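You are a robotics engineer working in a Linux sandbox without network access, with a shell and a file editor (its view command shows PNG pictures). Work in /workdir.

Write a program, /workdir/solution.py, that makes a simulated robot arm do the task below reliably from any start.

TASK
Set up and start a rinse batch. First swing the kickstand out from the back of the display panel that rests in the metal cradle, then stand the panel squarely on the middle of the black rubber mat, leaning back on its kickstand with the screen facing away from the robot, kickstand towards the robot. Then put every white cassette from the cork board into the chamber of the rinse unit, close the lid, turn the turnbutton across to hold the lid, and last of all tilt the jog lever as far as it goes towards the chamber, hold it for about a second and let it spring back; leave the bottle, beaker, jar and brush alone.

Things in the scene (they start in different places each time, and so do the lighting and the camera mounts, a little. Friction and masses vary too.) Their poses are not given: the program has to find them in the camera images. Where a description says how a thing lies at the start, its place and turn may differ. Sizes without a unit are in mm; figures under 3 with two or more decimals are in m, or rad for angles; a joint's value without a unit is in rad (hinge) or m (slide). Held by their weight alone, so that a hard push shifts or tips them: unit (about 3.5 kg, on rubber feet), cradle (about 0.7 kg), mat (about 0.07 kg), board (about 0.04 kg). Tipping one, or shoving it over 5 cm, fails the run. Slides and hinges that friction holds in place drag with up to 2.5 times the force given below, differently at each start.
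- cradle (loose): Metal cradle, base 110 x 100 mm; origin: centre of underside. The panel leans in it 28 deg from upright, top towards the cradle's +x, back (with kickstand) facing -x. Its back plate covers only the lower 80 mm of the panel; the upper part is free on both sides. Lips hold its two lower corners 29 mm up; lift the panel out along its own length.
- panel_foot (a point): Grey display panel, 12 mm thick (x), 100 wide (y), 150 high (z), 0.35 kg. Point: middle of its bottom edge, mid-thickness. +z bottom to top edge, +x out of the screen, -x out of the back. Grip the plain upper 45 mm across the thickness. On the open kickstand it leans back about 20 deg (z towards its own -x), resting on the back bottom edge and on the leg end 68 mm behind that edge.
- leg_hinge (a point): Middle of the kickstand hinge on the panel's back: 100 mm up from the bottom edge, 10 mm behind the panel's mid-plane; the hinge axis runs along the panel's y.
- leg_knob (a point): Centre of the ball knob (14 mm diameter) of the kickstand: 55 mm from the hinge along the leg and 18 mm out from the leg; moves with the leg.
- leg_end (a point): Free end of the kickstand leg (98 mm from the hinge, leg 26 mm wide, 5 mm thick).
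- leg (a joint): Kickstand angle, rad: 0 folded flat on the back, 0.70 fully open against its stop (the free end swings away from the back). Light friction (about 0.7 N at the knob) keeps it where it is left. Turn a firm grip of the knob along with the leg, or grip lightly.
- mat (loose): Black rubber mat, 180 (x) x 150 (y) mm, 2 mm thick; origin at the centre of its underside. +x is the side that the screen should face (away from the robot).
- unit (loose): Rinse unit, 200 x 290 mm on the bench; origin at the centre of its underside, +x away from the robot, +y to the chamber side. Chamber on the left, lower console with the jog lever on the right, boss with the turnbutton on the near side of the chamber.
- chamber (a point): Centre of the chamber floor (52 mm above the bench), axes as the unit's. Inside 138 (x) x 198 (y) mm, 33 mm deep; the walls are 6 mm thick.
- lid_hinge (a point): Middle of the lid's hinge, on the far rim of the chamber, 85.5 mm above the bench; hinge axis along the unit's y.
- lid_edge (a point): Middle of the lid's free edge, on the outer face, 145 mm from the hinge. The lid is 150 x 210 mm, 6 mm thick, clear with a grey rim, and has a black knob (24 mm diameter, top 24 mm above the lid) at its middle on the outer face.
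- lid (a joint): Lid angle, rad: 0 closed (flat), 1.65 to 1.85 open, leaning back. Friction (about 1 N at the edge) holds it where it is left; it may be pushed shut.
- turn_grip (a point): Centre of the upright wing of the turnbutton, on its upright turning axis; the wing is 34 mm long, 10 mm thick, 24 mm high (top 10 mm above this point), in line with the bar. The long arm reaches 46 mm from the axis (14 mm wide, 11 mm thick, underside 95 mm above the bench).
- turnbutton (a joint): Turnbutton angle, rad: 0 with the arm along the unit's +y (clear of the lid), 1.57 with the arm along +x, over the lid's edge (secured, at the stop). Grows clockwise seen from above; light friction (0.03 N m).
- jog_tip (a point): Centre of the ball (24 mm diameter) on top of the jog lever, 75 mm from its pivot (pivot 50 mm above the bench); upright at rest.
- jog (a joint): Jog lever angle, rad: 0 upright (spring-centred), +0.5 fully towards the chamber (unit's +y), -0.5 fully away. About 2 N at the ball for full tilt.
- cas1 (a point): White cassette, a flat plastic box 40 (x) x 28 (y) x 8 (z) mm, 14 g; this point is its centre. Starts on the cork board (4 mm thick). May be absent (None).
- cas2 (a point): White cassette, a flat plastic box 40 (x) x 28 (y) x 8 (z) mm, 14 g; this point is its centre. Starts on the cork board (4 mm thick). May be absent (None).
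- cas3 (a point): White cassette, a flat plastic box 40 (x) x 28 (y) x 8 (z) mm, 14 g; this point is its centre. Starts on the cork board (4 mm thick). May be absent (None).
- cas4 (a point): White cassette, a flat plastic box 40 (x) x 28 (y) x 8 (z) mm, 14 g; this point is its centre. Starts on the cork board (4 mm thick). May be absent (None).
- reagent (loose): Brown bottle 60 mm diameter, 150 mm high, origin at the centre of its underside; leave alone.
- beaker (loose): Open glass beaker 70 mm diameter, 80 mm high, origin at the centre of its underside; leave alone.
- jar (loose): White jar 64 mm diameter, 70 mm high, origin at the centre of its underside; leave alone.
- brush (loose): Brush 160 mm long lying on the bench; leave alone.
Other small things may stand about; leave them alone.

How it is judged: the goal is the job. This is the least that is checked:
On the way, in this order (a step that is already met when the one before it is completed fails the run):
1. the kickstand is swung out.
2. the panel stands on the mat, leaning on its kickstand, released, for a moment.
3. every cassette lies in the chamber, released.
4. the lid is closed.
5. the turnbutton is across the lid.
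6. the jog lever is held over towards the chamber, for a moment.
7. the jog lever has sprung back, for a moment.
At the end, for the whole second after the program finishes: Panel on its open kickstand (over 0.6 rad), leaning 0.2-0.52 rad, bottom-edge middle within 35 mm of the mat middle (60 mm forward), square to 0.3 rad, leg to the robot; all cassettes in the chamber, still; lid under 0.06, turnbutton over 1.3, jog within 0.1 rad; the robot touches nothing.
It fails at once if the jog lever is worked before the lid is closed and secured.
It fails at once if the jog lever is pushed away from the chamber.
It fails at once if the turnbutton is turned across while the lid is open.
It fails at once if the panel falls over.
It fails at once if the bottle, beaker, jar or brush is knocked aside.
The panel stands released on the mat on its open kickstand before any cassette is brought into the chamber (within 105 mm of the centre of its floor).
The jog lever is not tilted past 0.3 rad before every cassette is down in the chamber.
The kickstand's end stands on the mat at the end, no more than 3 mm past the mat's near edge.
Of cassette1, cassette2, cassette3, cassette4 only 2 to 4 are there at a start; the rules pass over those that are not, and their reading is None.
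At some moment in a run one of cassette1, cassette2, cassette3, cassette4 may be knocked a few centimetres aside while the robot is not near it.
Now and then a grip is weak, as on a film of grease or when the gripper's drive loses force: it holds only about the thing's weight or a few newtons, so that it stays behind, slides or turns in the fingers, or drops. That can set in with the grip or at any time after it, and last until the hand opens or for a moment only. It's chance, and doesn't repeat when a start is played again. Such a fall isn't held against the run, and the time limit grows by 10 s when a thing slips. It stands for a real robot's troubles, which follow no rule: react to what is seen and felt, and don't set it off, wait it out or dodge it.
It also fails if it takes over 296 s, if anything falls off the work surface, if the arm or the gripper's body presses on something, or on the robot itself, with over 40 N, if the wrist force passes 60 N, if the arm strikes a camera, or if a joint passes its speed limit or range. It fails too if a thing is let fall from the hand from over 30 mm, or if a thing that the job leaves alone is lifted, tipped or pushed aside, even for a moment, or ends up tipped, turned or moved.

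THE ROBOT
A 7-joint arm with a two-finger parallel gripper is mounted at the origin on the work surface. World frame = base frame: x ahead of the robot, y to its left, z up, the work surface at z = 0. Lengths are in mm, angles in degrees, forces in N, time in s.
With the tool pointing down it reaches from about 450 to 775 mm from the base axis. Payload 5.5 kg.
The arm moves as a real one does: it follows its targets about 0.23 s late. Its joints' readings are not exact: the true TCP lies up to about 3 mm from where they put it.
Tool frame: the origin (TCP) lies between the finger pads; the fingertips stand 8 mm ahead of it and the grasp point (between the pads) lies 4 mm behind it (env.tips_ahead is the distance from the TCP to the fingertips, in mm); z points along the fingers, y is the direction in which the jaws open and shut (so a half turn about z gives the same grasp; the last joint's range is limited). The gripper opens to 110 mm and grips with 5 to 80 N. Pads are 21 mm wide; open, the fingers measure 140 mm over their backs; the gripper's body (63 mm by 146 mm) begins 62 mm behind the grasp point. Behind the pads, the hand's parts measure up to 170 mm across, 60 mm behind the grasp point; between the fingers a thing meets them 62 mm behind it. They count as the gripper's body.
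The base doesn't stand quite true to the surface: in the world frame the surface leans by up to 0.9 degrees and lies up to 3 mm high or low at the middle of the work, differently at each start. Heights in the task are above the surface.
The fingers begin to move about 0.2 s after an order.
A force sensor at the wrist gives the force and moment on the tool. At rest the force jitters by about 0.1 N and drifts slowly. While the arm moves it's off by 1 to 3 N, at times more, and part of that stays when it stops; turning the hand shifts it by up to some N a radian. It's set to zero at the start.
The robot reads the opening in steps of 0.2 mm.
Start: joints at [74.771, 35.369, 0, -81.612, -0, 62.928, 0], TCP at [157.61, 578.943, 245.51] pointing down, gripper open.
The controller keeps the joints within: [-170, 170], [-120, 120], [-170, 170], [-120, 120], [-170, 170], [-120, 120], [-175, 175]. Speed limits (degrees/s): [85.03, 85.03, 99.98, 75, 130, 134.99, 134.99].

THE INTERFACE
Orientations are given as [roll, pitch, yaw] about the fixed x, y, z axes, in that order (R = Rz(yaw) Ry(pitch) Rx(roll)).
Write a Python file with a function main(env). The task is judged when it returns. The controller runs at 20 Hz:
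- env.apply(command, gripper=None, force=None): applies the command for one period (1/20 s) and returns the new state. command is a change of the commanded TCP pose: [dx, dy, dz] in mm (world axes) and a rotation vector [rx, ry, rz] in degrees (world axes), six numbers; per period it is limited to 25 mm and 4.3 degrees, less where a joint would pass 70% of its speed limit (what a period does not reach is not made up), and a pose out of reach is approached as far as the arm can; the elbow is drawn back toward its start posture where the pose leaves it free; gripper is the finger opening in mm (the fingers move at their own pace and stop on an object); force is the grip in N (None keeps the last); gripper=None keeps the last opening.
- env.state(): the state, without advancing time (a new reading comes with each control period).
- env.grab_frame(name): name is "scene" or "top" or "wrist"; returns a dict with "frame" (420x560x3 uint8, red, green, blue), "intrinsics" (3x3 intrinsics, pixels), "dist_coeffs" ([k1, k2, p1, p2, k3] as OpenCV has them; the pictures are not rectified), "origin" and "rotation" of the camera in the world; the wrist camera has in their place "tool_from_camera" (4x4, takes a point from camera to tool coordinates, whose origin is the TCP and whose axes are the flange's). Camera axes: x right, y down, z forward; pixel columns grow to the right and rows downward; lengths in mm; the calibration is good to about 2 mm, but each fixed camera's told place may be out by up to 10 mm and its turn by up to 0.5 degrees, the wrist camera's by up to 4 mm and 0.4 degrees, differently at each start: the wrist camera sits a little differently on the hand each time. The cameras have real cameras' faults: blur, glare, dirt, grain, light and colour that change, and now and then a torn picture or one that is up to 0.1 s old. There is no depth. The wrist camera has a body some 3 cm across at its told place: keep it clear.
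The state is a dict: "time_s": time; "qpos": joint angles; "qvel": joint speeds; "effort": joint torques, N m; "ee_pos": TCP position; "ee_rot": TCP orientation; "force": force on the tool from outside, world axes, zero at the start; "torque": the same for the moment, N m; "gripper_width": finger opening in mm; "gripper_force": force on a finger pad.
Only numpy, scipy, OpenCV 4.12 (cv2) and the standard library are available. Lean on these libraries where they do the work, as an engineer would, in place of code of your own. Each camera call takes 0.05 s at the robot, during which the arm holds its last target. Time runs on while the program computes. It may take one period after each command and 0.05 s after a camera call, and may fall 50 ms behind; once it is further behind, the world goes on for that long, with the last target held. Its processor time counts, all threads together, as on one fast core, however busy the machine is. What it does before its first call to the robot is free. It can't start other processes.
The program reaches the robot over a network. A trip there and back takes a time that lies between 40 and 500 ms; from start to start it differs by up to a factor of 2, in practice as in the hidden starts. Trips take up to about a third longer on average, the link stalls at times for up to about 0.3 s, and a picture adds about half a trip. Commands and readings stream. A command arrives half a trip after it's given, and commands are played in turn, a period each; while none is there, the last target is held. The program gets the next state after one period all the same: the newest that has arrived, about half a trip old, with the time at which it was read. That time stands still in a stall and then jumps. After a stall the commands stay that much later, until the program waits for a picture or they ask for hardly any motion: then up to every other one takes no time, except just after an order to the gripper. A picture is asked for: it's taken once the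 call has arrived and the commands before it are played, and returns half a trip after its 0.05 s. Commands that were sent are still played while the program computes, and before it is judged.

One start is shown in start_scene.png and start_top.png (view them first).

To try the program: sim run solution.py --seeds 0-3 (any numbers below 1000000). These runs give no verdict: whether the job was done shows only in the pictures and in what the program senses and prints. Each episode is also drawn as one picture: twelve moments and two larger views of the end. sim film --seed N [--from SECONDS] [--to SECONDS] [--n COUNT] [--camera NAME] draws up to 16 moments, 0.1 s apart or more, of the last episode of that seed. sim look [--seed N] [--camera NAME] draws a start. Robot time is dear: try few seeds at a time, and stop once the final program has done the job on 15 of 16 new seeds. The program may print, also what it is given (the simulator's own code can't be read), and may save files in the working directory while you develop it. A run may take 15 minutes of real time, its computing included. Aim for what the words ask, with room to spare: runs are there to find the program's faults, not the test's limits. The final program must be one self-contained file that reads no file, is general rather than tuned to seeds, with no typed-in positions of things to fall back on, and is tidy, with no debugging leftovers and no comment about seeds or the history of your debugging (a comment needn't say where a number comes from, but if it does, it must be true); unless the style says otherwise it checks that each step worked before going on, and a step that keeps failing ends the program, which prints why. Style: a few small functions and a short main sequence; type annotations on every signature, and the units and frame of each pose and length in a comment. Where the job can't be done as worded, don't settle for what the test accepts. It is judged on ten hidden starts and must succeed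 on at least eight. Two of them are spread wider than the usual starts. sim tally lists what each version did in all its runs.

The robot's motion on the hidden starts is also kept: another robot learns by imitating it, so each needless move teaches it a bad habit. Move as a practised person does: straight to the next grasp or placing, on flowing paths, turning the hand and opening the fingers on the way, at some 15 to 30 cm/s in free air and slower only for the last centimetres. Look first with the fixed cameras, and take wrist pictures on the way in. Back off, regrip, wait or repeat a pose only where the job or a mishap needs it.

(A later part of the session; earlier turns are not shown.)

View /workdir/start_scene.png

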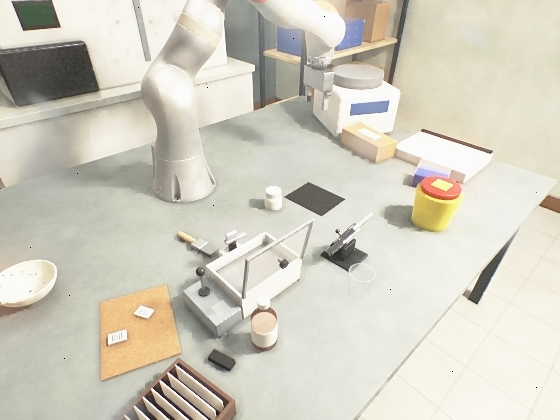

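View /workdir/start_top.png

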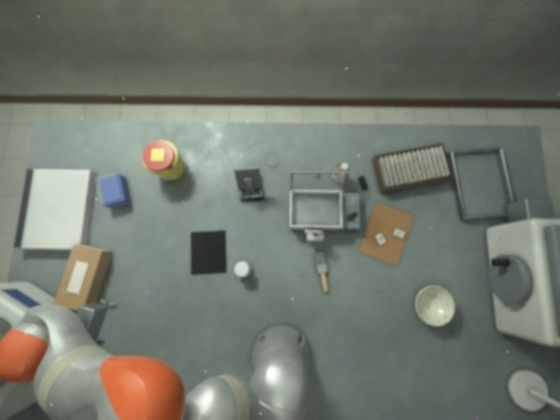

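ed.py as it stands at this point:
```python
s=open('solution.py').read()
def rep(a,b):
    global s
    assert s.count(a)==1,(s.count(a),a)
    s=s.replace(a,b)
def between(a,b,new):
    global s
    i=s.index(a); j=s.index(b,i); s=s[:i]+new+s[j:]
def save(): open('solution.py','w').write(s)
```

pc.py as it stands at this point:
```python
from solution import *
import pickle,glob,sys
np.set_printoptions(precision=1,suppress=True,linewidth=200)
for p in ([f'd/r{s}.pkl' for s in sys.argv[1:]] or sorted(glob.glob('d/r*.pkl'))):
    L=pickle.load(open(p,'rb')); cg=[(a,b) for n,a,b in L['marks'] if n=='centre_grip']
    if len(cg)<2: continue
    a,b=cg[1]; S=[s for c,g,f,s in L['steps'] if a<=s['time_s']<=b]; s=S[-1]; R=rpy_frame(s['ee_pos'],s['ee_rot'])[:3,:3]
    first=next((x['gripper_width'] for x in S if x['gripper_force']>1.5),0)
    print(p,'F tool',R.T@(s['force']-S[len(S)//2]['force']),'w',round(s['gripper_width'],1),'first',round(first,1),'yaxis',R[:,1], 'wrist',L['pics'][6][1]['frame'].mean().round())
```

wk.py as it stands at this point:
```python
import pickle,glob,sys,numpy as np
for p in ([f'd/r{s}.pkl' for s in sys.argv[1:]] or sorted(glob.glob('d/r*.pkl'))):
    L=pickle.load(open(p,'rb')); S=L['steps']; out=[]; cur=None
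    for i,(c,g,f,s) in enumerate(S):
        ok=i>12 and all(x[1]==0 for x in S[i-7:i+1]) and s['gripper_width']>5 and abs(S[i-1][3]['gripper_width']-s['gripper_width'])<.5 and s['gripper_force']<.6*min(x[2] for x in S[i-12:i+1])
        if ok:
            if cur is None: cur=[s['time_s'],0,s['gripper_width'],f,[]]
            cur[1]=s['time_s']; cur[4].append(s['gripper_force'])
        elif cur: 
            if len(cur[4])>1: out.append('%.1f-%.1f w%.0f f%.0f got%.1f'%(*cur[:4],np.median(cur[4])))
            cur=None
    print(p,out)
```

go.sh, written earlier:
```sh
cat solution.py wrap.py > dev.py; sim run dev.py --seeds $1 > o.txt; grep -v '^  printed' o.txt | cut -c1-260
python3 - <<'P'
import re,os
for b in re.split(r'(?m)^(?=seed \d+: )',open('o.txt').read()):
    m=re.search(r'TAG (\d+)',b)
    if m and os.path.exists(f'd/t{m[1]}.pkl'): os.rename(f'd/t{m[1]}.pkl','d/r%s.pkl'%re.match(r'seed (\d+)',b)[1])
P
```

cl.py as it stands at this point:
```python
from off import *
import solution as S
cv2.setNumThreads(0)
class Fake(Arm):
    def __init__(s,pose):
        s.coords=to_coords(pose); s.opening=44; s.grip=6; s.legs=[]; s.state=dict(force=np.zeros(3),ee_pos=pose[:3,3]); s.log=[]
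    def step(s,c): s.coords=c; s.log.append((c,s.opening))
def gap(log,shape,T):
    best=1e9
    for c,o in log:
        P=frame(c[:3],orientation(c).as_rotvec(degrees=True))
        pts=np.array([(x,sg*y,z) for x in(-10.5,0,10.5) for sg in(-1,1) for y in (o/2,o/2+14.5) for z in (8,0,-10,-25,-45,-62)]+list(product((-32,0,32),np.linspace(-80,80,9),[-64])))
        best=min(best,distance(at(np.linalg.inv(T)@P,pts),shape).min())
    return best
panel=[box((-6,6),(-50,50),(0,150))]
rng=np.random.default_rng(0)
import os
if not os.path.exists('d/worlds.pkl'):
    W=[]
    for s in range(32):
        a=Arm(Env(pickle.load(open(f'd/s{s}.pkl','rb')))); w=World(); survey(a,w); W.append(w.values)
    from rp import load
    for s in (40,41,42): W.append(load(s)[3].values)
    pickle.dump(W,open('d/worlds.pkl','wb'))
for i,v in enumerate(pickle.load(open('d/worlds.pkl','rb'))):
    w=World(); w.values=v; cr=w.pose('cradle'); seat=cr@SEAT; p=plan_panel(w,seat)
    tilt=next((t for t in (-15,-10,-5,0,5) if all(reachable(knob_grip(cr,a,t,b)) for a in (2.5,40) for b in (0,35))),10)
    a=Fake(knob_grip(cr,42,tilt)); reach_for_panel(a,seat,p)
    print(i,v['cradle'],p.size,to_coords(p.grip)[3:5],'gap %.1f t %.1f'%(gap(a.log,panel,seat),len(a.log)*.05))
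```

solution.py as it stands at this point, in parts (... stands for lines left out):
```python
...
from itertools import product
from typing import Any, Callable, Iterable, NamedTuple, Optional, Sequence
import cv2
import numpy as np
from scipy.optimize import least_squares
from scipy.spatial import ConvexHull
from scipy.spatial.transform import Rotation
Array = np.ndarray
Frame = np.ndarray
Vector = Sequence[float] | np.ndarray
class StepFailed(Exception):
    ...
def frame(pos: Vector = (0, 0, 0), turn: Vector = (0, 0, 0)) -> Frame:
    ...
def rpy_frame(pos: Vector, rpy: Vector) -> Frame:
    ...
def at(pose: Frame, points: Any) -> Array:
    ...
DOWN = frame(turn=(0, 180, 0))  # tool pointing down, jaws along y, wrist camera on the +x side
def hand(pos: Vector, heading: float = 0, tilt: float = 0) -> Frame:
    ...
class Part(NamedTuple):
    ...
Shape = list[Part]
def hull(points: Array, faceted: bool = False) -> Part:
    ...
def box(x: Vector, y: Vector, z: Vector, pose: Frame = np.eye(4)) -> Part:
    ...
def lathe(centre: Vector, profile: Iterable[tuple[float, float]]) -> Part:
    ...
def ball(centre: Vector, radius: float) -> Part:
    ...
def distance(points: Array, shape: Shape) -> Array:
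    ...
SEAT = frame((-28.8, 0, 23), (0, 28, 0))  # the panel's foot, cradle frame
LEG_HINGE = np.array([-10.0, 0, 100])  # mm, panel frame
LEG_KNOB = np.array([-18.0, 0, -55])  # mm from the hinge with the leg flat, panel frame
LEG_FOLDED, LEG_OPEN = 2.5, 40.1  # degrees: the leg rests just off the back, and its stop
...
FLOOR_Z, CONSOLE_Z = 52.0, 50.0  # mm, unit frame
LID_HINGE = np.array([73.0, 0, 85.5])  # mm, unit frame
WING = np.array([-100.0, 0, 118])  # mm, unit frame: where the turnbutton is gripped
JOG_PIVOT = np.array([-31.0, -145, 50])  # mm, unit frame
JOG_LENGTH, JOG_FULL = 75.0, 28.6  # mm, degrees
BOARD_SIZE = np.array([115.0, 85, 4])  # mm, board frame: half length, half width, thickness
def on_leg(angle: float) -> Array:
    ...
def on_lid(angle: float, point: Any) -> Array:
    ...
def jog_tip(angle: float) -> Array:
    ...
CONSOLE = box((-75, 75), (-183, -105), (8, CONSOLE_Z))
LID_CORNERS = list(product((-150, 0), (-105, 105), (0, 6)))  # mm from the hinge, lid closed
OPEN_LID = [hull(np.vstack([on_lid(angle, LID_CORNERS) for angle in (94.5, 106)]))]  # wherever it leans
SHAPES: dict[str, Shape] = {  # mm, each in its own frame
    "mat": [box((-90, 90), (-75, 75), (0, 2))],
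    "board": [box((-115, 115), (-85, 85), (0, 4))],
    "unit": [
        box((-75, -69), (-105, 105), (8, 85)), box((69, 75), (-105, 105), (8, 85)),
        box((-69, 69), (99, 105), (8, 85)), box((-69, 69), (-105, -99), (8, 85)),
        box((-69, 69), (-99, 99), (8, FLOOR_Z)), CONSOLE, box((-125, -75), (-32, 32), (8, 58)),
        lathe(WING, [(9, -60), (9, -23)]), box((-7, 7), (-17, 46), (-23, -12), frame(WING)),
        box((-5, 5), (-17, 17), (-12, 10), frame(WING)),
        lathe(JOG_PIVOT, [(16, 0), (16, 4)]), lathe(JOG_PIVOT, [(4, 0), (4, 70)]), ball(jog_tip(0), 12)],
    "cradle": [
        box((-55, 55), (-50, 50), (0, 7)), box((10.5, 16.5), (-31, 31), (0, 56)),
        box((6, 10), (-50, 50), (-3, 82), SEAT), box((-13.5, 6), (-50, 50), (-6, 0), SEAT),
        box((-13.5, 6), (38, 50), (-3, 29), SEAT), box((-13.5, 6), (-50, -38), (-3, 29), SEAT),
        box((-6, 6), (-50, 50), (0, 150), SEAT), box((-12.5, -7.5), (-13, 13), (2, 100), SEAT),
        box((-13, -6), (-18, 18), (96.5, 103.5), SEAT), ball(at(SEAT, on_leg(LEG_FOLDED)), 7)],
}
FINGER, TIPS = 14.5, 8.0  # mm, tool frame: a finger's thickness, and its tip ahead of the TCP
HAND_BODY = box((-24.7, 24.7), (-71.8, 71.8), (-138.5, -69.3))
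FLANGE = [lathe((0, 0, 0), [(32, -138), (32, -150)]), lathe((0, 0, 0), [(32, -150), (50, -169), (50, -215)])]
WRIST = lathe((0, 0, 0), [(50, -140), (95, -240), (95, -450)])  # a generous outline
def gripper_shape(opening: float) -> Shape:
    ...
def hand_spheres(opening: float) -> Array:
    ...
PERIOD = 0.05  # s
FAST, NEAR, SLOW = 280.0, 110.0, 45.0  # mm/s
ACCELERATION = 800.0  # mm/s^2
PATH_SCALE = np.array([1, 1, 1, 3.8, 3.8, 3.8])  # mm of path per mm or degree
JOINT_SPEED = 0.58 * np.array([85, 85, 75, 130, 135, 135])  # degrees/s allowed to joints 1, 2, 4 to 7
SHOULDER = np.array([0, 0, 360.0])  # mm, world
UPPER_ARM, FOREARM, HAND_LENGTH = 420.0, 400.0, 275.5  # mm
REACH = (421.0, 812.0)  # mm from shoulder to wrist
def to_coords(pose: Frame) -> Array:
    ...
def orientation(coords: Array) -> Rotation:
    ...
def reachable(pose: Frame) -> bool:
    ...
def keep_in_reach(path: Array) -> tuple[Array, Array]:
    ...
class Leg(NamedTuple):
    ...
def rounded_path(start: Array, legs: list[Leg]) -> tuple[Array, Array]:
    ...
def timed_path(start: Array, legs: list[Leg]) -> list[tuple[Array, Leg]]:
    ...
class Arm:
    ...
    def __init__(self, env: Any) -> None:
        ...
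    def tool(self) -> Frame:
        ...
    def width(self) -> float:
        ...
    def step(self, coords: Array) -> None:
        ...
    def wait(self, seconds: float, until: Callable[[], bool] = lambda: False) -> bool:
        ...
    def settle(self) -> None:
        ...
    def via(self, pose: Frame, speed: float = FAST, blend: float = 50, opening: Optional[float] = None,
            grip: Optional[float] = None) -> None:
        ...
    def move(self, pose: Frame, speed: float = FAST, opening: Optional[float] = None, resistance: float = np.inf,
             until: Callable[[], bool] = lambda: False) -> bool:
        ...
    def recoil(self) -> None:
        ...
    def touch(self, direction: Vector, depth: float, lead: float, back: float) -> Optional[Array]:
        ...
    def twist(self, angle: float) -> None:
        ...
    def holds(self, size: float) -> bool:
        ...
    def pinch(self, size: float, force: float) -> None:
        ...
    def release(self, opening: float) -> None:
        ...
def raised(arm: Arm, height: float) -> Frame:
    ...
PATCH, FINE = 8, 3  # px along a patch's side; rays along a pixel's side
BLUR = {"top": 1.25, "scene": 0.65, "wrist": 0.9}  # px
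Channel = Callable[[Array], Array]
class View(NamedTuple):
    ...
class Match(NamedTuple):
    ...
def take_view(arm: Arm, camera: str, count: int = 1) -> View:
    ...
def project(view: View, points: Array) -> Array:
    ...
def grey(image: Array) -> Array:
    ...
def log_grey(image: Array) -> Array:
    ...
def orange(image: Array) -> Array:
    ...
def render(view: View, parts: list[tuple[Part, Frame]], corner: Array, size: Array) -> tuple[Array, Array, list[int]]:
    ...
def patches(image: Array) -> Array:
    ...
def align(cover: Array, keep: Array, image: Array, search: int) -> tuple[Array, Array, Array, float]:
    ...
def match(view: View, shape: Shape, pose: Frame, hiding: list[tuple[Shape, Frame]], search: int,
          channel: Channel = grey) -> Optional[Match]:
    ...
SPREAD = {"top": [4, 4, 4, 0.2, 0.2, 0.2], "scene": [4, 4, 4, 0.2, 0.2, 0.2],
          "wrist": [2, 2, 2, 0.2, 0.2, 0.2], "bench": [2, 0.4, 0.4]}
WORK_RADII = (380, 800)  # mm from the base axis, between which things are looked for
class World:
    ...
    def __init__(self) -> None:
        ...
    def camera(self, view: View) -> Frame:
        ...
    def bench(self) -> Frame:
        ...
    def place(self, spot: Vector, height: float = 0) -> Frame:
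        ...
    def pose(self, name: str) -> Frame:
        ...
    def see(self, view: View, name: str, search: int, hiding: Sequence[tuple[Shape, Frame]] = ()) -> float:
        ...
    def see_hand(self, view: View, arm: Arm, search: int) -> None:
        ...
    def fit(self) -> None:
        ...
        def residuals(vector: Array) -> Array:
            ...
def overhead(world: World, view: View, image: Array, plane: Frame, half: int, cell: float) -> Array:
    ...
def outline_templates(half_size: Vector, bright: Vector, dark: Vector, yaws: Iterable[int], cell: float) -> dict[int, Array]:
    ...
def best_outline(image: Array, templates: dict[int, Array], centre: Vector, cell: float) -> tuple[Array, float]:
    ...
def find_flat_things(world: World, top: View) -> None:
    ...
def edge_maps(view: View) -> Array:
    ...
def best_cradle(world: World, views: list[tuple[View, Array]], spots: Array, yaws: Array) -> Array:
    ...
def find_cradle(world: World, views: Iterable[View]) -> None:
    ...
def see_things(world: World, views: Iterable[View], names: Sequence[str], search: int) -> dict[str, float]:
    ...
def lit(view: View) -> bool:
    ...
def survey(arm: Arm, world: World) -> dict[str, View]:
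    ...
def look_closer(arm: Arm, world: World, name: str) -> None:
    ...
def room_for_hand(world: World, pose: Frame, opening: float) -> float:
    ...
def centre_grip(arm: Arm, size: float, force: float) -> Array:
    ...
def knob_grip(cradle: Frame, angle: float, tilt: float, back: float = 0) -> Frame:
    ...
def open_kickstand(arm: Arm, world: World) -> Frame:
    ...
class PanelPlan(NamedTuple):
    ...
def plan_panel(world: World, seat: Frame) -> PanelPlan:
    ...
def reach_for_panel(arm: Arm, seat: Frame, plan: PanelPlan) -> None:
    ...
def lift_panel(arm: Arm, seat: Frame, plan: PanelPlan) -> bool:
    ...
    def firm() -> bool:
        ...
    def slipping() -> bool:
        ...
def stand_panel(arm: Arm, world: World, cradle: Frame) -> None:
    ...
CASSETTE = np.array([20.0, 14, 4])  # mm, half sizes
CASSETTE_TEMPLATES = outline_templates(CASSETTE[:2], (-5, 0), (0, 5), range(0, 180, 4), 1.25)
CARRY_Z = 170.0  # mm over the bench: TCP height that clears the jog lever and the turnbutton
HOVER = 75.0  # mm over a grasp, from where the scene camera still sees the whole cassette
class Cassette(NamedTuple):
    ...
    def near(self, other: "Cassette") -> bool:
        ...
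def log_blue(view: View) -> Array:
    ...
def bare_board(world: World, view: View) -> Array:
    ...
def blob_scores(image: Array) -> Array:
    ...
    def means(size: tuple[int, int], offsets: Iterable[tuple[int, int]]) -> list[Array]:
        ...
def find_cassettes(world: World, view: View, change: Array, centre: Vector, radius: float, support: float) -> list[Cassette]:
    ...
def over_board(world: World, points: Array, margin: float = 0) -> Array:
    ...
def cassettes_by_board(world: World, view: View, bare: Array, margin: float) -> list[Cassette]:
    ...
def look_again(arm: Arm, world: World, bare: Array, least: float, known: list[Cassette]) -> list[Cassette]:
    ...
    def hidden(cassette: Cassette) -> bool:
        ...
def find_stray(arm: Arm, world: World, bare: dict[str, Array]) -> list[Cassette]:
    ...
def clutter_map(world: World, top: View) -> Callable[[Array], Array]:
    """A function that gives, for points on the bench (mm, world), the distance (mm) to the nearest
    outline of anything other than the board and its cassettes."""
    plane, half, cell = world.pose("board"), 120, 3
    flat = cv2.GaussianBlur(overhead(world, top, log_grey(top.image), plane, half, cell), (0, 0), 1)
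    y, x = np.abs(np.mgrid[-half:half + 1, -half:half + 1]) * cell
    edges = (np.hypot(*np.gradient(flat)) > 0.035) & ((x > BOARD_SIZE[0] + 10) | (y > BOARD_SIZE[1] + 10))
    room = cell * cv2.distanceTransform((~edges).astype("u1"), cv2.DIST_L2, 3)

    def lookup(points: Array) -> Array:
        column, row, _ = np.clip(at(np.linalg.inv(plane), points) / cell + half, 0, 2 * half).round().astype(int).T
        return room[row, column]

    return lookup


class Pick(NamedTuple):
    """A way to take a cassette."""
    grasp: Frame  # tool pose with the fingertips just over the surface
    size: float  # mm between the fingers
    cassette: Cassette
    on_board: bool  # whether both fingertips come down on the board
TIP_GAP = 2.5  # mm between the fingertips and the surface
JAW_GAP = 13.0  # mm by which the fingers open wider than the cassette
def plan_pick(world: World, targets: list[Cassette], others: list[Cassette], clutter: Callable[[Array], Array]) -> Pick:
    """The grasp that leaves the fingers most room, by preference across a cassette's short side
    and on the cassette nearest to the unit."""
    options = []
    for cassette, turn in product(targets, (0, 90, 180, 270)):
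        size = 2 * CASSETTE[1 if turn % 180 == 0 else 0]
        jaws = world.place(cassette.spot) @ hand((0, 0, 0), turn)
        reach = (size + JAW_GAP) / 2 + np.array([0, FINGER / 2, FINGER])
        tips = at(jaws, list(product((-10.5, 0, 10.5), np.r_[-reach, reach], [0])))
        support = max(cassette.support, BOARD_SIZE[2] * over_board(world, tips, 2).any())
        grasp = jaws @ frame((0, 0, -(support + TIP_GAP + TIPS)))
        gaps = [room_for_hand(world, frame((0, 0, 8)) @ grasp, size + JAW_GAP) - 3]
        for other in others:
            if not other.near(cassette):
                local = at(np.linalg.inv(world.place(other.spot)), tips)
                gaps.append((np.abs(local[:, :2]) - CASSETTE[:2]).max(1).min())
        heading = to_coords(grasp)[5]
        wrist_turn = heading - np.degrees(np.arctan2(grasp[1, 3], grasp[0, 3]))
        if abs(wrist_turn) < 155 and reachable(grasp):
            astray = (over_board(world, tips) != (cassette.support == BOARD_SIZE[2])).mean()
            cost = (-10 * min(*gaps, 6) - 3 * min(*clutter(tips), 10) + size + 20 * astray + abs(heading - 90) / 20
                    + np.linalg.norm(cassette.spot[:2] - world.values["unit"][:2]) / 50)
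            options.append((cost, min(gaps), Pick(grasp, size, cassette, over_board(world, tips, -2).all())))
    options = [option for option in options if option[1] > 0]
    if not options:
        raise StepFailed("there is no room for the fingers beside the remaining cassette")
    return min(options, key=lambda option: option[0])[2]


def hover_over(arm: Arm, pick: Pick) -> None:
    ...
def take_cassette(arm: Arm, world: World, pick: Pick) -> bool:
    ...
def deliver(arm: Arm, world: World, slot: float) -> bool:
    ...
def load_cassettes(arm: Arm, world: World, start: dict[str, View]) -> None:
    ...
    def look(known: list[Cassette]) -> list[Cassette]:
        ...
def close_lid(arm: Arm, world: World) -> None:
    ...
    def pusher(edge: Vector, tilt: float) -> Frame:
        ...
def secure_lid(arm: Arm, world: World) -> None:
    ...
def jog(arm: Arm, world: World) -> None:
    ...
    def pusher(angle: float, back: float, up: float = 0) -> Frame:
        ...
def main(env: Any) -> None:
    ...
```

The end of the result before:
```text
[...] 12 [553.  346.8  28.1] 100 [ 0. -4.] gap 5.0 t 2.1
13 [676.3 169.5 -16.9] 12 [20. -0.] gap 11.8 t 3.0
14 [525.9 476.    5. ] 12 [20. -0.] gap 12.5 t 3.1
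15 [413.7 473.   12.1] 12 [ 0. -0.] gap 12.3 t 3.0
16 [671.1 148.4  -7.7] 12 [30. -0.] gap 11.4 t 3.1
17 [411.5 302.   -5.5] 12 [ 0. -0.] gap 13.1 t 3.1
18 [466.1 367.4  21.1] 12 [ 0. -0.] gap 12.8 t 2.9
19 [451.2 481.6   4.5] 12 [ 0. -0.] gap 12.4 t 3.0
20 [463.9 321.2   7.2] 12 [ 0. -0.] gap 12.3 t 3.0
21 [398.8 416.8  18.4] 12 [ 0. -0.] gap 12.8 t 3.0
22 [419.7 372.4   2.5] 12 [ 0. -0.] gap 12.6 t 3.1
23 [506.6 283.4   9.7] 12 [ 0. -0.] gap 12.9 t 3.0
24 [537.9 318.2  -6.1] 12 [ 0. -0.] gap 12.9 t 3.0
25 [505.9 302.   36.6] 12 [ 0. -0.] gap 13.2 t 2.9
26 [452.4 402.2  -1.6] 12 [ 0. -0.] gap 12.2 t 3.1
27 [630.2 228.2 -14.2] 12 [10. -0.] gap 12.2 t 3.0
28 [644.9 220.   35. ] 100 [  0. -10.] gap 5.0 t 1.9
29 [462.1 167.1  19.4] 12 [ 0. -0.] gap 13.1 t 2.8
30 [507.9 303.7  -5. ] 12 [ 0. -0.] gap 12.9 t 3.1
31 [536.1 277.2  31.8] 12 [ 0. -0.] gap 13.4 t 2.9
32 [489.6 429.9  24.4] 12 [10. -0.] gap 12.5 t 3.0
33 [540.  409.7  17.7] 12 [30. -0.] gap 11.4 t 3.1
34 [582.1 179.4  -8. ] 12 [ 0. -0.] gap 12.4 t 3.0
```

```bash
cd /workdir && cat > cl2.py <<'E'
exec(open('cl.py').read().split('for i,v in enumerate')[0])
def room(w,log): return min(room_for_hand(w,frame(c[:3],orientation(c).as_rotvec(degrees=True)),o) for c,o in log)
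class F2(Fake):
    def holds(s,z): return True
    def wait(s,*a): return True
S.centre_grip=lambda *a:np.zeros(3)
pan=np.array(list(product((-6,6),(-50,50),(0,75,150)))+[(-73,y,25) for y in(-13,13)])
for i,v in enumerate(pickle.load(open('d/worlds.pkl','rb'))):
    w=World(); w.values=v; cr=w.pose('cradle'); seat=cr@SEAT; p=plan_panel(w,seat)
    tilt=next((t for t in (-15,-10,-5,0,5) if all(reachable(knob_grip(cr,a,t,b)) for a in (2.5,40) for b in (0,35))),10)
    a=F2(knob_grip(cr,42,tilt)); a.state['gripper_force']=40; reach_for_panel(a,seat,p); r0=room(w,a.log); a.log=[]; a.opening=p.size; lift_panel(a,seat,p); r1=room(w,a.log)
    Ts=[frame(c[:3],orientation(c).as_rotvec(degrees=True))@np.linalg.inv(p.grip) for c,o in a.log]
    g1=min(distance(at(np.linalg.inv(w.pose('unit'))@T,pan),SHAPES['unit']+OPEN_LID).min() for T in Ts)
    pts=np.array(list(product((-6,6),(-50,-25,0,25,50),(0,30,60)))+[(-73,y,25) for y in(-13,13)])
    g2=min(distance(at(np.linalg.inv(cr)@T,pts),SHAPES['cradle'][:6]).min() for T in Ts[20:])
    a.log=[]; a.coords=to_coords(p.stand@p.grip); a.opening=min(p.opening+10,110); a.state['ee_pos']=a.coords[:3]
    a.via(p.stand @ frame((0, 0, 80)) @ p.grip, 150, blend=25)
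    x, y, _ = at(np.linalg.inv(w.pose("unit")), a.state["ee_pos"])
    a.via(w.pose("unit") @ hand((min(x, -50), min(y, 260), 215), 90), blend=120)
    hover_over(a,Pick(w.place(v['board'])@hand((0,0,14),30),28,None,True))
    print(i,p.size,'hand-unit %.0f %.0f %.0f panel-unit %.0f panel-cradle %.0f leave-panel %.1f'%(r0,r1,room(w,a.log),g1,g2,gap(a.log,panel,p.stand)))
E
OMP_NUM_THREADS=1 python3 cl2.py
```

```text
0 12 hand-unit 91 175 55 panel-unit 148 panel-cradle 16 leave-panel 27.0
1 12 hand-unit 59 110 40 panel-unit 85 panel-cradle 16 leave-panel 27.0
2 12 hand-unit 67 69 67 panel-unit 68 panel-cradle 16 leave-panel 23.0
3 100 hand-unit 21 41 50 panel-unit 49 panel-cradle 19 leave-panel 4.6
4 12 hand-unit 61 80 41 panel-unit 38 panel-cradle 16 leave-panel 27.0
5 12 hand-unit 89 67 47 panel-unit 75 panel-cradle 16 leave-panel 26.8
6 12 hand-unit 58 45 42 panel-unit 57 panel-cradle 16 leave-panel 26.8
7 12 hand-unit 59 125 56 panel-unit 65 panel-cradle 16 leave-panel 23.0
8 12 hand-unit 200 163 41 panel-unit 196 panel-cradle 16 leave-panel 26.8
9 12 hand-unit 99 96 47 panel-unit 136 panel-cradle 16 leave-panel 26.9
10 100 hand-unit 25 48 47 panel-unit 62 panel-cradle 29 leave-panel 5.0
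11 12 hand-unit 194 78 56 panel-unit 47 panel-cradle 16 leave-panel 24.8
12 100 hand-unit 163 148 55 panel-unit 173 panel-cradle 29 leave-panel 5.0
13 12 hand-unit 52 51 52 panel-unit 130 panel-cradle 31 leave-panel 23.0
14 12 hand-unit 166 58 44 panel-unit 117 panel-cradle 22 leave-panel 23.0
15 12 hand-unit 300 112 55 panel-unit 124 panel-cradle 16 leave-panel 26.9
16 12 hand-unit 13 13 38 panel-unit 111 panel-cradle 29 leave-panel 13.3
17 12 hand-unit 67 56 53 panel-unit 83 panel-cradle 16 leave-panel 26.8
18 12 hand-unit 123 75 56 panel-unit 39 panel-cradle 16 leave-panel 24.3
19 12 hand-unit 244 76 17 panel-unit 45 panel-cradle 16 leave-panel 26.9
20 12 hand-unit 98 57 38 panel-unit 85 panel-cradle 16 leave-panel 26.7
21 12 hand-unit 244 81 42 panel-unit 111 panel-cradle 16 leave-panel 26.9
22 12 hand-unit 109 53 43 panel-unit 50 panel-cradle 16 leave-panel 26.7
23 12 hand-unit 71 71 56 panel-unit 60 panel-cradle 16 leave-panel 26.9
24 12 hand-unit 55 66 41 panel-unit 79 panel-cradle 16 leave-panel 26.9
25 12 hand-unit 137 234 54 panel-unit 205 panel-cradle 16 leave-panel 26.9
26 12 hand-unit 313 80 53 panel-unit 62 panel-cradle 16 leave-panel 26.8
27 12 hand-unit 15 15 57 panel-unit 49 panel-cradle 15 leave-panel 27.0
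28 100 hand-unit 14 92 19 panel-unit 78 panel-cradle 19 leave-panel 5.0
29 12 hand-unit 66 97 50 panel-unit 65 panel-cradle 16 leave-panel 27.0
30 12 hand-unit 145 72 50 panel-unit 38 panel-cradle 16 leave-panel 26.9
31 12 hand-unit 84 168 59 panel-unit 141 panel-cradle 16 leave-panel 26.9
32 12 hand-unit 151 55 22 panel-unit 28 panel-cradle 23 leave-panel 27.0
33 12 hand-unit 201 75 51 panel-unit 81 panel-cradle 22 leave-panel 13.3
34 12 hand-unit 66 66 50 panel-unit 115 panel-cradle 16 leave-panel 27.0
```

```bash
cd /workdir && cat > e4.py <<'E'
from ed import *
rep("on_board: bool  # whether both fingertips come down on the board","on_board: bool  # whether a fingertip is sure to come down on the board")
rep("over_board(world, tips, -2).all()","over_board(world, tips, -5).any()")
save()
E
python3 e4.py; bash go.sh 41,43,44,45,46,47; python3 pc.py 41 43 44 45 46 47; python3 wk.py 41 43 44 45 46 47
```

```text
seed 41: ran (86.45 s, 1.82 s of it while the program computed)
  peaks (forces smoothed over 0.04 s; joint_speed as a share of its limit): {'wrist_N': 23.19, 'joint_speed': 0.58}
    survey 0.0-0.0 {'bench': [-0.3, -0.9, 0.2], 'mat': [471.7, 146.7, 17.0], 'unit': [595.2, -87.0, 4.5], 'cradle': [540.0, 409.7, 17.7]}
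    look_closer 4.1-4.9 {'bench': [-0.2, -0.7, 0.1], 'mat': [474.4, 148.2, 17.1], 'unit': [598.2, -85.2, 4.6], 'cradle': [542.5, 411.3, 17.7]}
    centre_grip 6.7-7.6 (array([0., 0., 0.]), 13.216000000000001)
    open_kickstand 0.0-9.9 
    plan_panel 9.9-9.9 (12, array([568.6, 421.2, 125.7,  21.3,  33.6,  99.8]), array([459.4, 145.1, 118. ,  33.2,  -6.5, 111.9]))
    centre_grip 13.0-14.0 (array([0., 0., 0.]), 12.319999999999999)
    lift_panel 9.9-18.7 True
    stand_panel 9.9-20.6 
    look_closer 25.0-25.5 {'bench': [-0.3, -0.7, 0.1], 'mat': [475.1, 147.8, 17.1], 'unit': [599.0, -85.7, 4.6], 'cradle': [543.1, 410.8, 17.7]}
      touch 27.2-29.9 3.4
    take_cassette 25.5-30.7 (True, array([ 412.6, -418.5,   84. ]), 0.58, np.float64(28.0), 27.8, np.float64(1.6))
    deliver 30.7-34.2 True
    take_cassette 37.9-39.9 (True, array([ 437. , -321.3,  132. ]), 0.58, np.float64(28.0), 27.8, np.float64(0.0))
    deliver 39.9-43.9 True
    take_cassette 47.1-48.9 (True, array([ 312.3, -314.8,  160. ]), 0.55, np.float64(28.0), 27.8, np.float64(0.0))
    deliver 48.9-49.5 False
    take_cassette 51.6-53.4 (True, array([ 325.8, -391.1,  148. ]), 0.56, np.float64(28.0), 27.8, np.float64(0.0))
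    deliver 53.4-57.4 True
    take_cassette 60.6-62.6 (True, array([ 306.1, -339.3,  164. ]), 0.57, np.float64(28.0), 27.8, np.float64(0.0))
    deliver 62.6-66.4 True
      touch 70.3-72.4 2.7
    close_lid 66.4-72.4 {'bench': [0.8, -0.7, 0.1], 'mat': [475.9, 146.8, 17.1], 'unit': [599.8, -86.5, 4.6], 'cradle': [543.6, 409.7, 17.8]}
    secure_lid 72.4-77.4 
      touch 79.7-81.7 4.2
    jog 77.4-84.7 
    The rinse batch is started.
    TAG 335450 wrist 2.0
    peaks {'open_kickstand': 7, 'lift_panel': 8, 'stand_panel': 17, 'close_lid': 24, 'secure_lid': 24, 'jog': 14} cas [24, 3, 13, 3, 17, 3, 12, 2, 18, 3]
seed 43: ran (69.43 s, 2.09 s of it while the program computed)
  peaks (forces smoothed over 0.04 s; joint_speed as a share of its limit): {'wrist_N': 22.35, 'joint_speed': 0.57}
    survey 0.0-0.0 {'bench': [-0.3, -0.2, -0.3], 'mat': [473.9, 463.0, 17.4], 'unit': [602.7, 71.9, 4.6], 'cradle': [563.9, 300.3, -7.0]}
    look_closer 4.6-5.1 {'bench': [-0.6, -0.1, -0.0], 'mat': [475.0, 461.4, 17.5], 'unit': [603.0, 70.9, 4.6], 'cradle': [564.6, 298.5, -6.8]}
    centre_grip 6.9-7.7 (array([0., 0., 0.]), 13.216000000000001)
    open_kickstand 0.0-9.7 
    plan_panel 9.7-9.7 (12, array([591.5, 295.6, 130.1,   3.2,  27.8,  83.2]), array([459.7, 456.9, 118.2,   5.3, -17.2, 107.5]))
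    centre_grip 12.7-13.7 (array([0., 0., 0.]), 12.319999999999999)
    lift_panel 9.7-17.4 True
    stand_panel 9.7-19.7 
    look_closer 23.7-24.4 {'bench': [1.1, -0.4, -0.1], 'mat': [475.0, 461.5, 17.6], 'unit': [603.7, 69.9, 4.7], 'cradle': [564.7, 298.1, -6.9]}
      touch 26.3-28.8 5.2
    take_cassette 24.4-29.4 (True, array([ 417.7, -191.5,   92. ]), 0.42, np.float64(28.0), 27.8, np.float64(-0.2))
    deliver 29.4-32.4 True
    take_cassette 35.2-37.1 (True, array([ 493.2, -266.5,   76. ]), 0.54, np.float64(28.0), 27.8, np.float64(0.0))
    deliver 37.1-40.3 True
    take_cassette 43.9-45.9 (True, array([ 467.4, -298.1,  144. ]), 0.53, np.float64(28.0), 27.8, np.float64(0.0))
    deliver 45.9-50.0 True
      touch 54.0-55.7 2.4
    close_lid 50.0-55.7 {'bench': [1.0, -0.4, -0.1], 'mat': [475.1, 461.5, 17.6], 'unit': [603.7, 69.9, 4.7], 'cradle': [564.8, 298.1, -6.9]}
    secure_lid 55.7-60.7 
      touch 63.0-64.8 3.8
    jog 60.7-67.8 
    The rinse batch is started.
    TAG 370127 wrist 83.0
    peaks {'open_kickstand': 6, 'lift_panel': 15, 'stand_panel': 17, 'close_lid': 24, 'secure_lid': 24, 'jog': 14} cas [22, 3, 12, 3, 14, 4]
seed 44: ran (63.89 s, 1.17 s of it while the program computed)
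  peaks (forces smoothed over 0.04 s; joint_speed as a share of its limit): {'wrist_N': 20.81, 'joint_speed': 0.58}
    survey 0.0-0.0 {'bench': [0.4, -0.5, -0.7], 'mat': [388.4, 348.9, 6.5], 'unit': [624.6, -54.3, 6.6], 'cradle': [681.6, 174.8, -11.4]}
    look_closer 4.7-5.4 {'bench': [1.0, -0.5, -0.8], 'mat': [386.8, 351.0, 6.5], 'unit': [623.1, -52.0, 6.6], 'cradle': [680.0, 176.9, -11.3]}
    centre_grip 7.1-7.9 (array([0., 0., 0.]), 13.216000000000001)
    open_kickstand 0.0-10.1 
    plan_panel 10.1-10.1 (100, array([703. , 173.1, 129.5,   2.6,  14.9, -11.4]), array([378.5, 351.3, 113.5,   2.5, -26.6,   6.6]))
    centre_grip 11.9-12.4 (array([0., 0., 0.]), 100.128)
    lift_panel 10.1-17.2 True
    stand_panel 10.1-19.2 
    look_closer 24.8-25.5 {'bench': [1.5, -0.6, -0.8], 'mat': [386.6, 350.5, 6.4], 'unit': [622.6, -53.2, 6.6], 'cradle': [680.0, 175.8, -11.4]}
      touch 27.2-30.8 8.6
    take_cassette 25.5-31.4 (True, array([ 581.9, -363.5,   64. ]), 0.58, np.float64(28.0), 27.8, np.float64(-3.6))
    deliver 31.4-34.6 True
    take_cassette 37.9-39.8 (True, array([ 434.6, -406.5,  176. ]), 0.52, np.float64(28.0), 27.8, np.float64(0.0))
    deliver 39.8-43.4 True
      touch 47.4-49.7 4.6
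    close_lid 43.4-49.7 {'bench': [-1.1, -0.5, -0.8], 'mat': [384.6, 353.1, 6.4], 'unit': [620.7, -51.3, 6.5], 'cradle': [678.6, 178.2, -11.4]}
    secure_lid 49.7-54.7 
      touch 57.0-59.0 4.3
    jog 54.7-62.3 
    The rinse batch is started.
    TAG 361195 wrist 1.0
    peaks {'open_kickstand': 6, 'lift_panel': 6, 'stand_panel': 18, 'close_lid': 23, 'secure_lid': 23, 'jog': 14} cas [15, 4, 12, 4]
seed 45: ran (61.99 s, 1.87 s of it while the program computed)
  peaks (forces smoothed over 0.04 s; joint_speed as a share of its limit): {'wrist_N': 19.3, 'joint_speed': 0.58}
    survey 0.0-0.0 {'bench': [0.5, -0.2, 0.2], 'mat': [479.9, 174.3, 16.5], 'unit': [596.7, -25.7, 3.8], 'cradle': [396.7, 408.9, 8.4]}
    look_closer 3.9-4.5 {'bench': [1.0, 0.1, -0.7], 'mat': [483.2, 173.7, 16.3], 'unit': [600.9, -25.9, 3.7], 'cradle': [401.3, 408.2, 7.4]}
    centre_grip 6.2-7.0 (array([0., 0., 0.]), 13.216000000000001)
    open_kickstand 0.0-9.5 
    plan_panel 9.5-9.5 (12, array([426.6, 411.4, 131.8,  -3.5,  27. ,  97.4]), array([474.3, 171.2, 122.2,   4.1, -14.2, 106.3]))
    centre_grip 12.5-13.7 (array([0., 0., 0.]), 12.768)
    lift_panel 9.5-17.1 True
    stand_panel 9.5-19.6 
    look_closer 23.9-24.6 {'bench': [1.8, 0.0, -0.8], 'mat': [482.8, 172.8, 16.2], 'unit': [600.4, -27.4, 3.5], 'cradle': [401.4, 408.1, 7.4]}
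      touch 26.6-28.9 4.5
    take_cassette 24.6-29.5 (True, array([ 498.7, -299.3,  164. ]), 0.71, np.float64(28.0), 27.8, np.float64(0.5))
    deliver 29.5-33.2 True
    take_cassette 36.5-38.6 (True, array([ 482.2, -358.4,  172. ]), 0.57, np.float64(28.0), 27.8, np.float64(0.0))
    deliver 38.6-42.1 True
      touch 46.0-48.0 4.1
    close_lid 42.1-48.0 {'bench': [2.0, 0.0, -0.8], 'mat': [482.8, 172.7, 16.2], 'unit': [600.5, -27.6, 3.5], 'cradle': [401.4, 408.0, 7.4]}
    secure_lid 48.0-52.9 
      touch 55.2-57.3 5.0
    jog 52.9-60.3 
    The rinse batch is started.
    TAG 357955 wrist 119.0
    peaks {'open_kickstand': 5, 'lift_panel': 16, 'stand_panel': 16, 'close_lid': 20, 'secure_lid': 20, 'jog': 14} cas [18, 4, 11, 3]
seed 46: ran (71.89 s, 1.85 s of it while the program computed)
  peaks (forces smoothed over 0.04 s; joint_speed as a share of its limit): {'wrist_N': 27.51, 'joint_speed': 0.58}
    survey 0.0-0.0 {'bench': [-1.3, -0.5, -0.1], 'mat': [436.1, 322.4, 8.4], 'unit': [526.6, -76.8, 1.4], 'cradle': [552.5, 183.6, 28.3]}
    look_closer 4.2-4.8 {'bench': [1.6, -0.5, 0.5], 'mat': [436.6, 326.3, 8.8], 'unit': [527.5, -72.1, 1.7], 'cradle': [551.6, 189.9, 27.6]}
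    centre_grip 6.6-7.7 (array([0., 0., 0.]), 13.216000000000001)
    open_kickstand 0.0-10.3 
    plan_panel 10.3-10.3 (12, array([576.8, 203.7, 131. , -13.5,  25.3, 117.5]), array([421.8, 324.9, 119.6,   2.3, -17.3,  98.9]))
    centre_grip 13.2-14.3 (array([0., 0., 0.]), 12.095999999999998)
    lift_panel 10.3-18.3 True
    stand_panel 10.3-20.6 
    look_closer 24.8-25.3 {'bench': [-0.7, -0.2, 0.4], 'mat': [436.7, 326.2, 8.4], 'unit': [525.1, -73.9, 1.3], 'cradle': [551.7, 190.2, 27.8]}
      touch 27.1-29.8 4.9
    take_cassette 25.3-30.4 (True, array([ 409.6, -369. ,   80. ]), 0.54, np.float64(28.0), 27.8, np.float64(0.1))
    deliver 30.4-33.6 True
    take_cassette 37.1-39.0 (True, array([ 489.6, -330.6,  144. ]), 0.6, np.float64(28.0), 27.8, np.float64(0.0))
    deliver 39.0-42.8 True
    take_cassette 46.2-48.1 (True, array([ 490.3, -404.5,  144. ]), 0.56, np.float64(28.0), 27.8, np.float64(0.0))
    deliver 48.1-51.9 True
      touch 55.8-58.4 4.3
    close_lid 51.9-58.4 {'bench': [-0.7, -0.2, 0.4], 'mat': [436.7, 326.2, 8.4], 'unit': [525.1, -73.9, 1.3], 'cradle': [551.7, 190.2, 27.8]}
    secure_lid 58.4-63.4 
      touch 65.7-67.4 4.8
    jog 63.4-70.3 
    The rinse batch is started.
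    TAG 357162 wrist 105.0
    peaks {'open_kickstand': 6, 'lift_panel': 11, 'stand_panel': 17, 'close_lid': 29, 'secure_lid': 29, 'jog': 15} cas [19, 3, 11, 3, 10, 3]
seed 47: ran (84.14 s, 2.6 s of it while the program computed)
  peaks (forces smoothed over 0.04 s; joint_speed as a share of its limit): {'wrist_N': 26.78, 'joint_speed': 0.58}
    survey 0.0-0.0 {'bench': [-0.1, -0.1, -0.1], 'mat': [384.0, 255.9, 15.5], 'unit': [553.3, 13.9, -5.1], 'cradle': [563.6, 316.4, 8.1]}
    look_closer 4.8-5.3 {'bench': [-1.9, -0.2, 0.8], 'mat': [384.3, 253.2, 15.6], 'unit': [552.4, 11.0, -5.1], 'cradle': [563.3, 315.2, 7.9]}
    centre_grip 7.2-8.1 (array([0., 0., 0.]), 13.216000000000001)
    open_kickstand 0.0-10.5 
    plan_panel 10.5-10.5 (12, array([591.9, 319.3, 128. ,   6.4,  29.6,  95.3]), array([394.9, 256.1, 123.3,  11.1,  -2.3, 106.1]))
    centre_grip 13.4-14.6 (array([0., 0., 0.]), 12.319999999999999)
    lift_panel 10.5-16.0 False
    centre_grip 16.1-17.2 (array([0., 0., 0.]), 12.095999999999998)
    lift_panel 16.0-21.6 True
    stand_panel 10.5-23.9 
    look_closer 27.9-28.6 {'bench': [-1.8, -0.2, 0.7], 'mat': [384.3, 253.5, 15.6], 'unit': [552.1, 10.9, -5.1], 'cradle': [563.3, 315.2, 8.0]}
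      touch 30.7-34.3 6.9
    take_cassette 28.6-34.9 (True, array([ 390.8, -303.9,   76. ]), 0.52, np.float64(28.0), 27.8, np.float64(-1.9))
    deliver 34.9-38.2 True
    take_cassette 41.2-43.2 (True, array([ 490.8, -370.4,  100. ]), 0.55, np.float64(28.0), 27.8, np.float64(0.0))
    deliver 43.2-46.5 True
    take_cassette 49.4-51.2 (True, array([ 409.5, -377.5,   68. ]), 0.52, np.float64(28.0), 28.0, np.float64(0.0))
    deliver 51.2-54.4 True
    take_cassette 57.7-59.7 (True, array([ 510.4, -294. ,  140. ]), 0.56, np.float64(28.0), 27.8, np.float64(0.0))
    deliver 59.7-63.4 True
      touch 67.4-69.9 3.7
    close_lid 63.4-69.9 {'bench': [-2.5, -0.1, 0.6], 'mat': [384.2, 253.9, 15.5], 'unit': [552.2, 11.4, -5.2], 'cradle': [563.6, 315.4, 8.1]}
    secure_lid 69.9-75.0 
      touch 77.3-79.4 4.5
    jog 75.0-82.4 
    The rinse batch is started.
    TAG 381056 wrist 67.0
    peaks {'open_kickstand': 7, 'lift_panel': 6, 'stand_panel': 16, 'close_lid': 28, 'secure_lid': 28, 'jog': 13} cas [20, 3, 10, 3, 12, 3, 12, 2]
seed 41 drawn, picture: /workdir/pics/film_75_41.png
seed 43 drawn, picture: /workdir/pics/film_75_43.png
seed 44 drawn, picture: /workdir/pics/film_75_44.png
seed 45 drawn, picture: /workdir/pics/film_75_45.png
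seed 46 drawn, picture: /workdir/pics/film_75_46.png
seed 47 drawn, picture: /workdir/pics/film_75_47.png
6 run
d/r41.pkl F tool [-0.6  3.1 -1.7] w 12.3 first 12.3 yaxis [-0.8 -0.3  0.5] wrist 2.0
d/r43.pkl F tool [ 0.2  2.2 -1. ] w 12.3 first 12.3 yaxis [-0.9  0.1  0.5] wrist 83.0
d/r44.pkl F tool [ 3.6 -1.1 -2.5] w 100.1 first 100.1 yaxis [ 0.2  1.  -0. ] wrist 1.0
d/r45.pkl F tool [ 0.2  7.1 -7.2] w 12.8 first 15.2 yaxis [-0.9 -0.1  0.5] wrist 119.0
d/r46.pkl F tool [-0.1  6.7 -6. ] w 12.1 first 12.1 yaxis [-0.8 -0.4  0.5] wrist 105.0
d/r47.pkl F tool [-0.5  2.3 -0.9] w 12.3 first 12.3 yaxis [-0.9 -0.1  0.5] wrist 67.0
d/r41.pkl ['49.4-49.4 w28 f12 got1.6', '53.5-57.0 w28 f12 got4.5', '63.4-65.9 w28 f12 got4.9', '67.3-67.3 w38 f12 got0.0']
d/r43.pkl []
d/r44.pkl []
d/r45.pkl []
d/r46.pkl []
d/r47.pkl ['15.2-15.6 w12 f40 got17.6']
```

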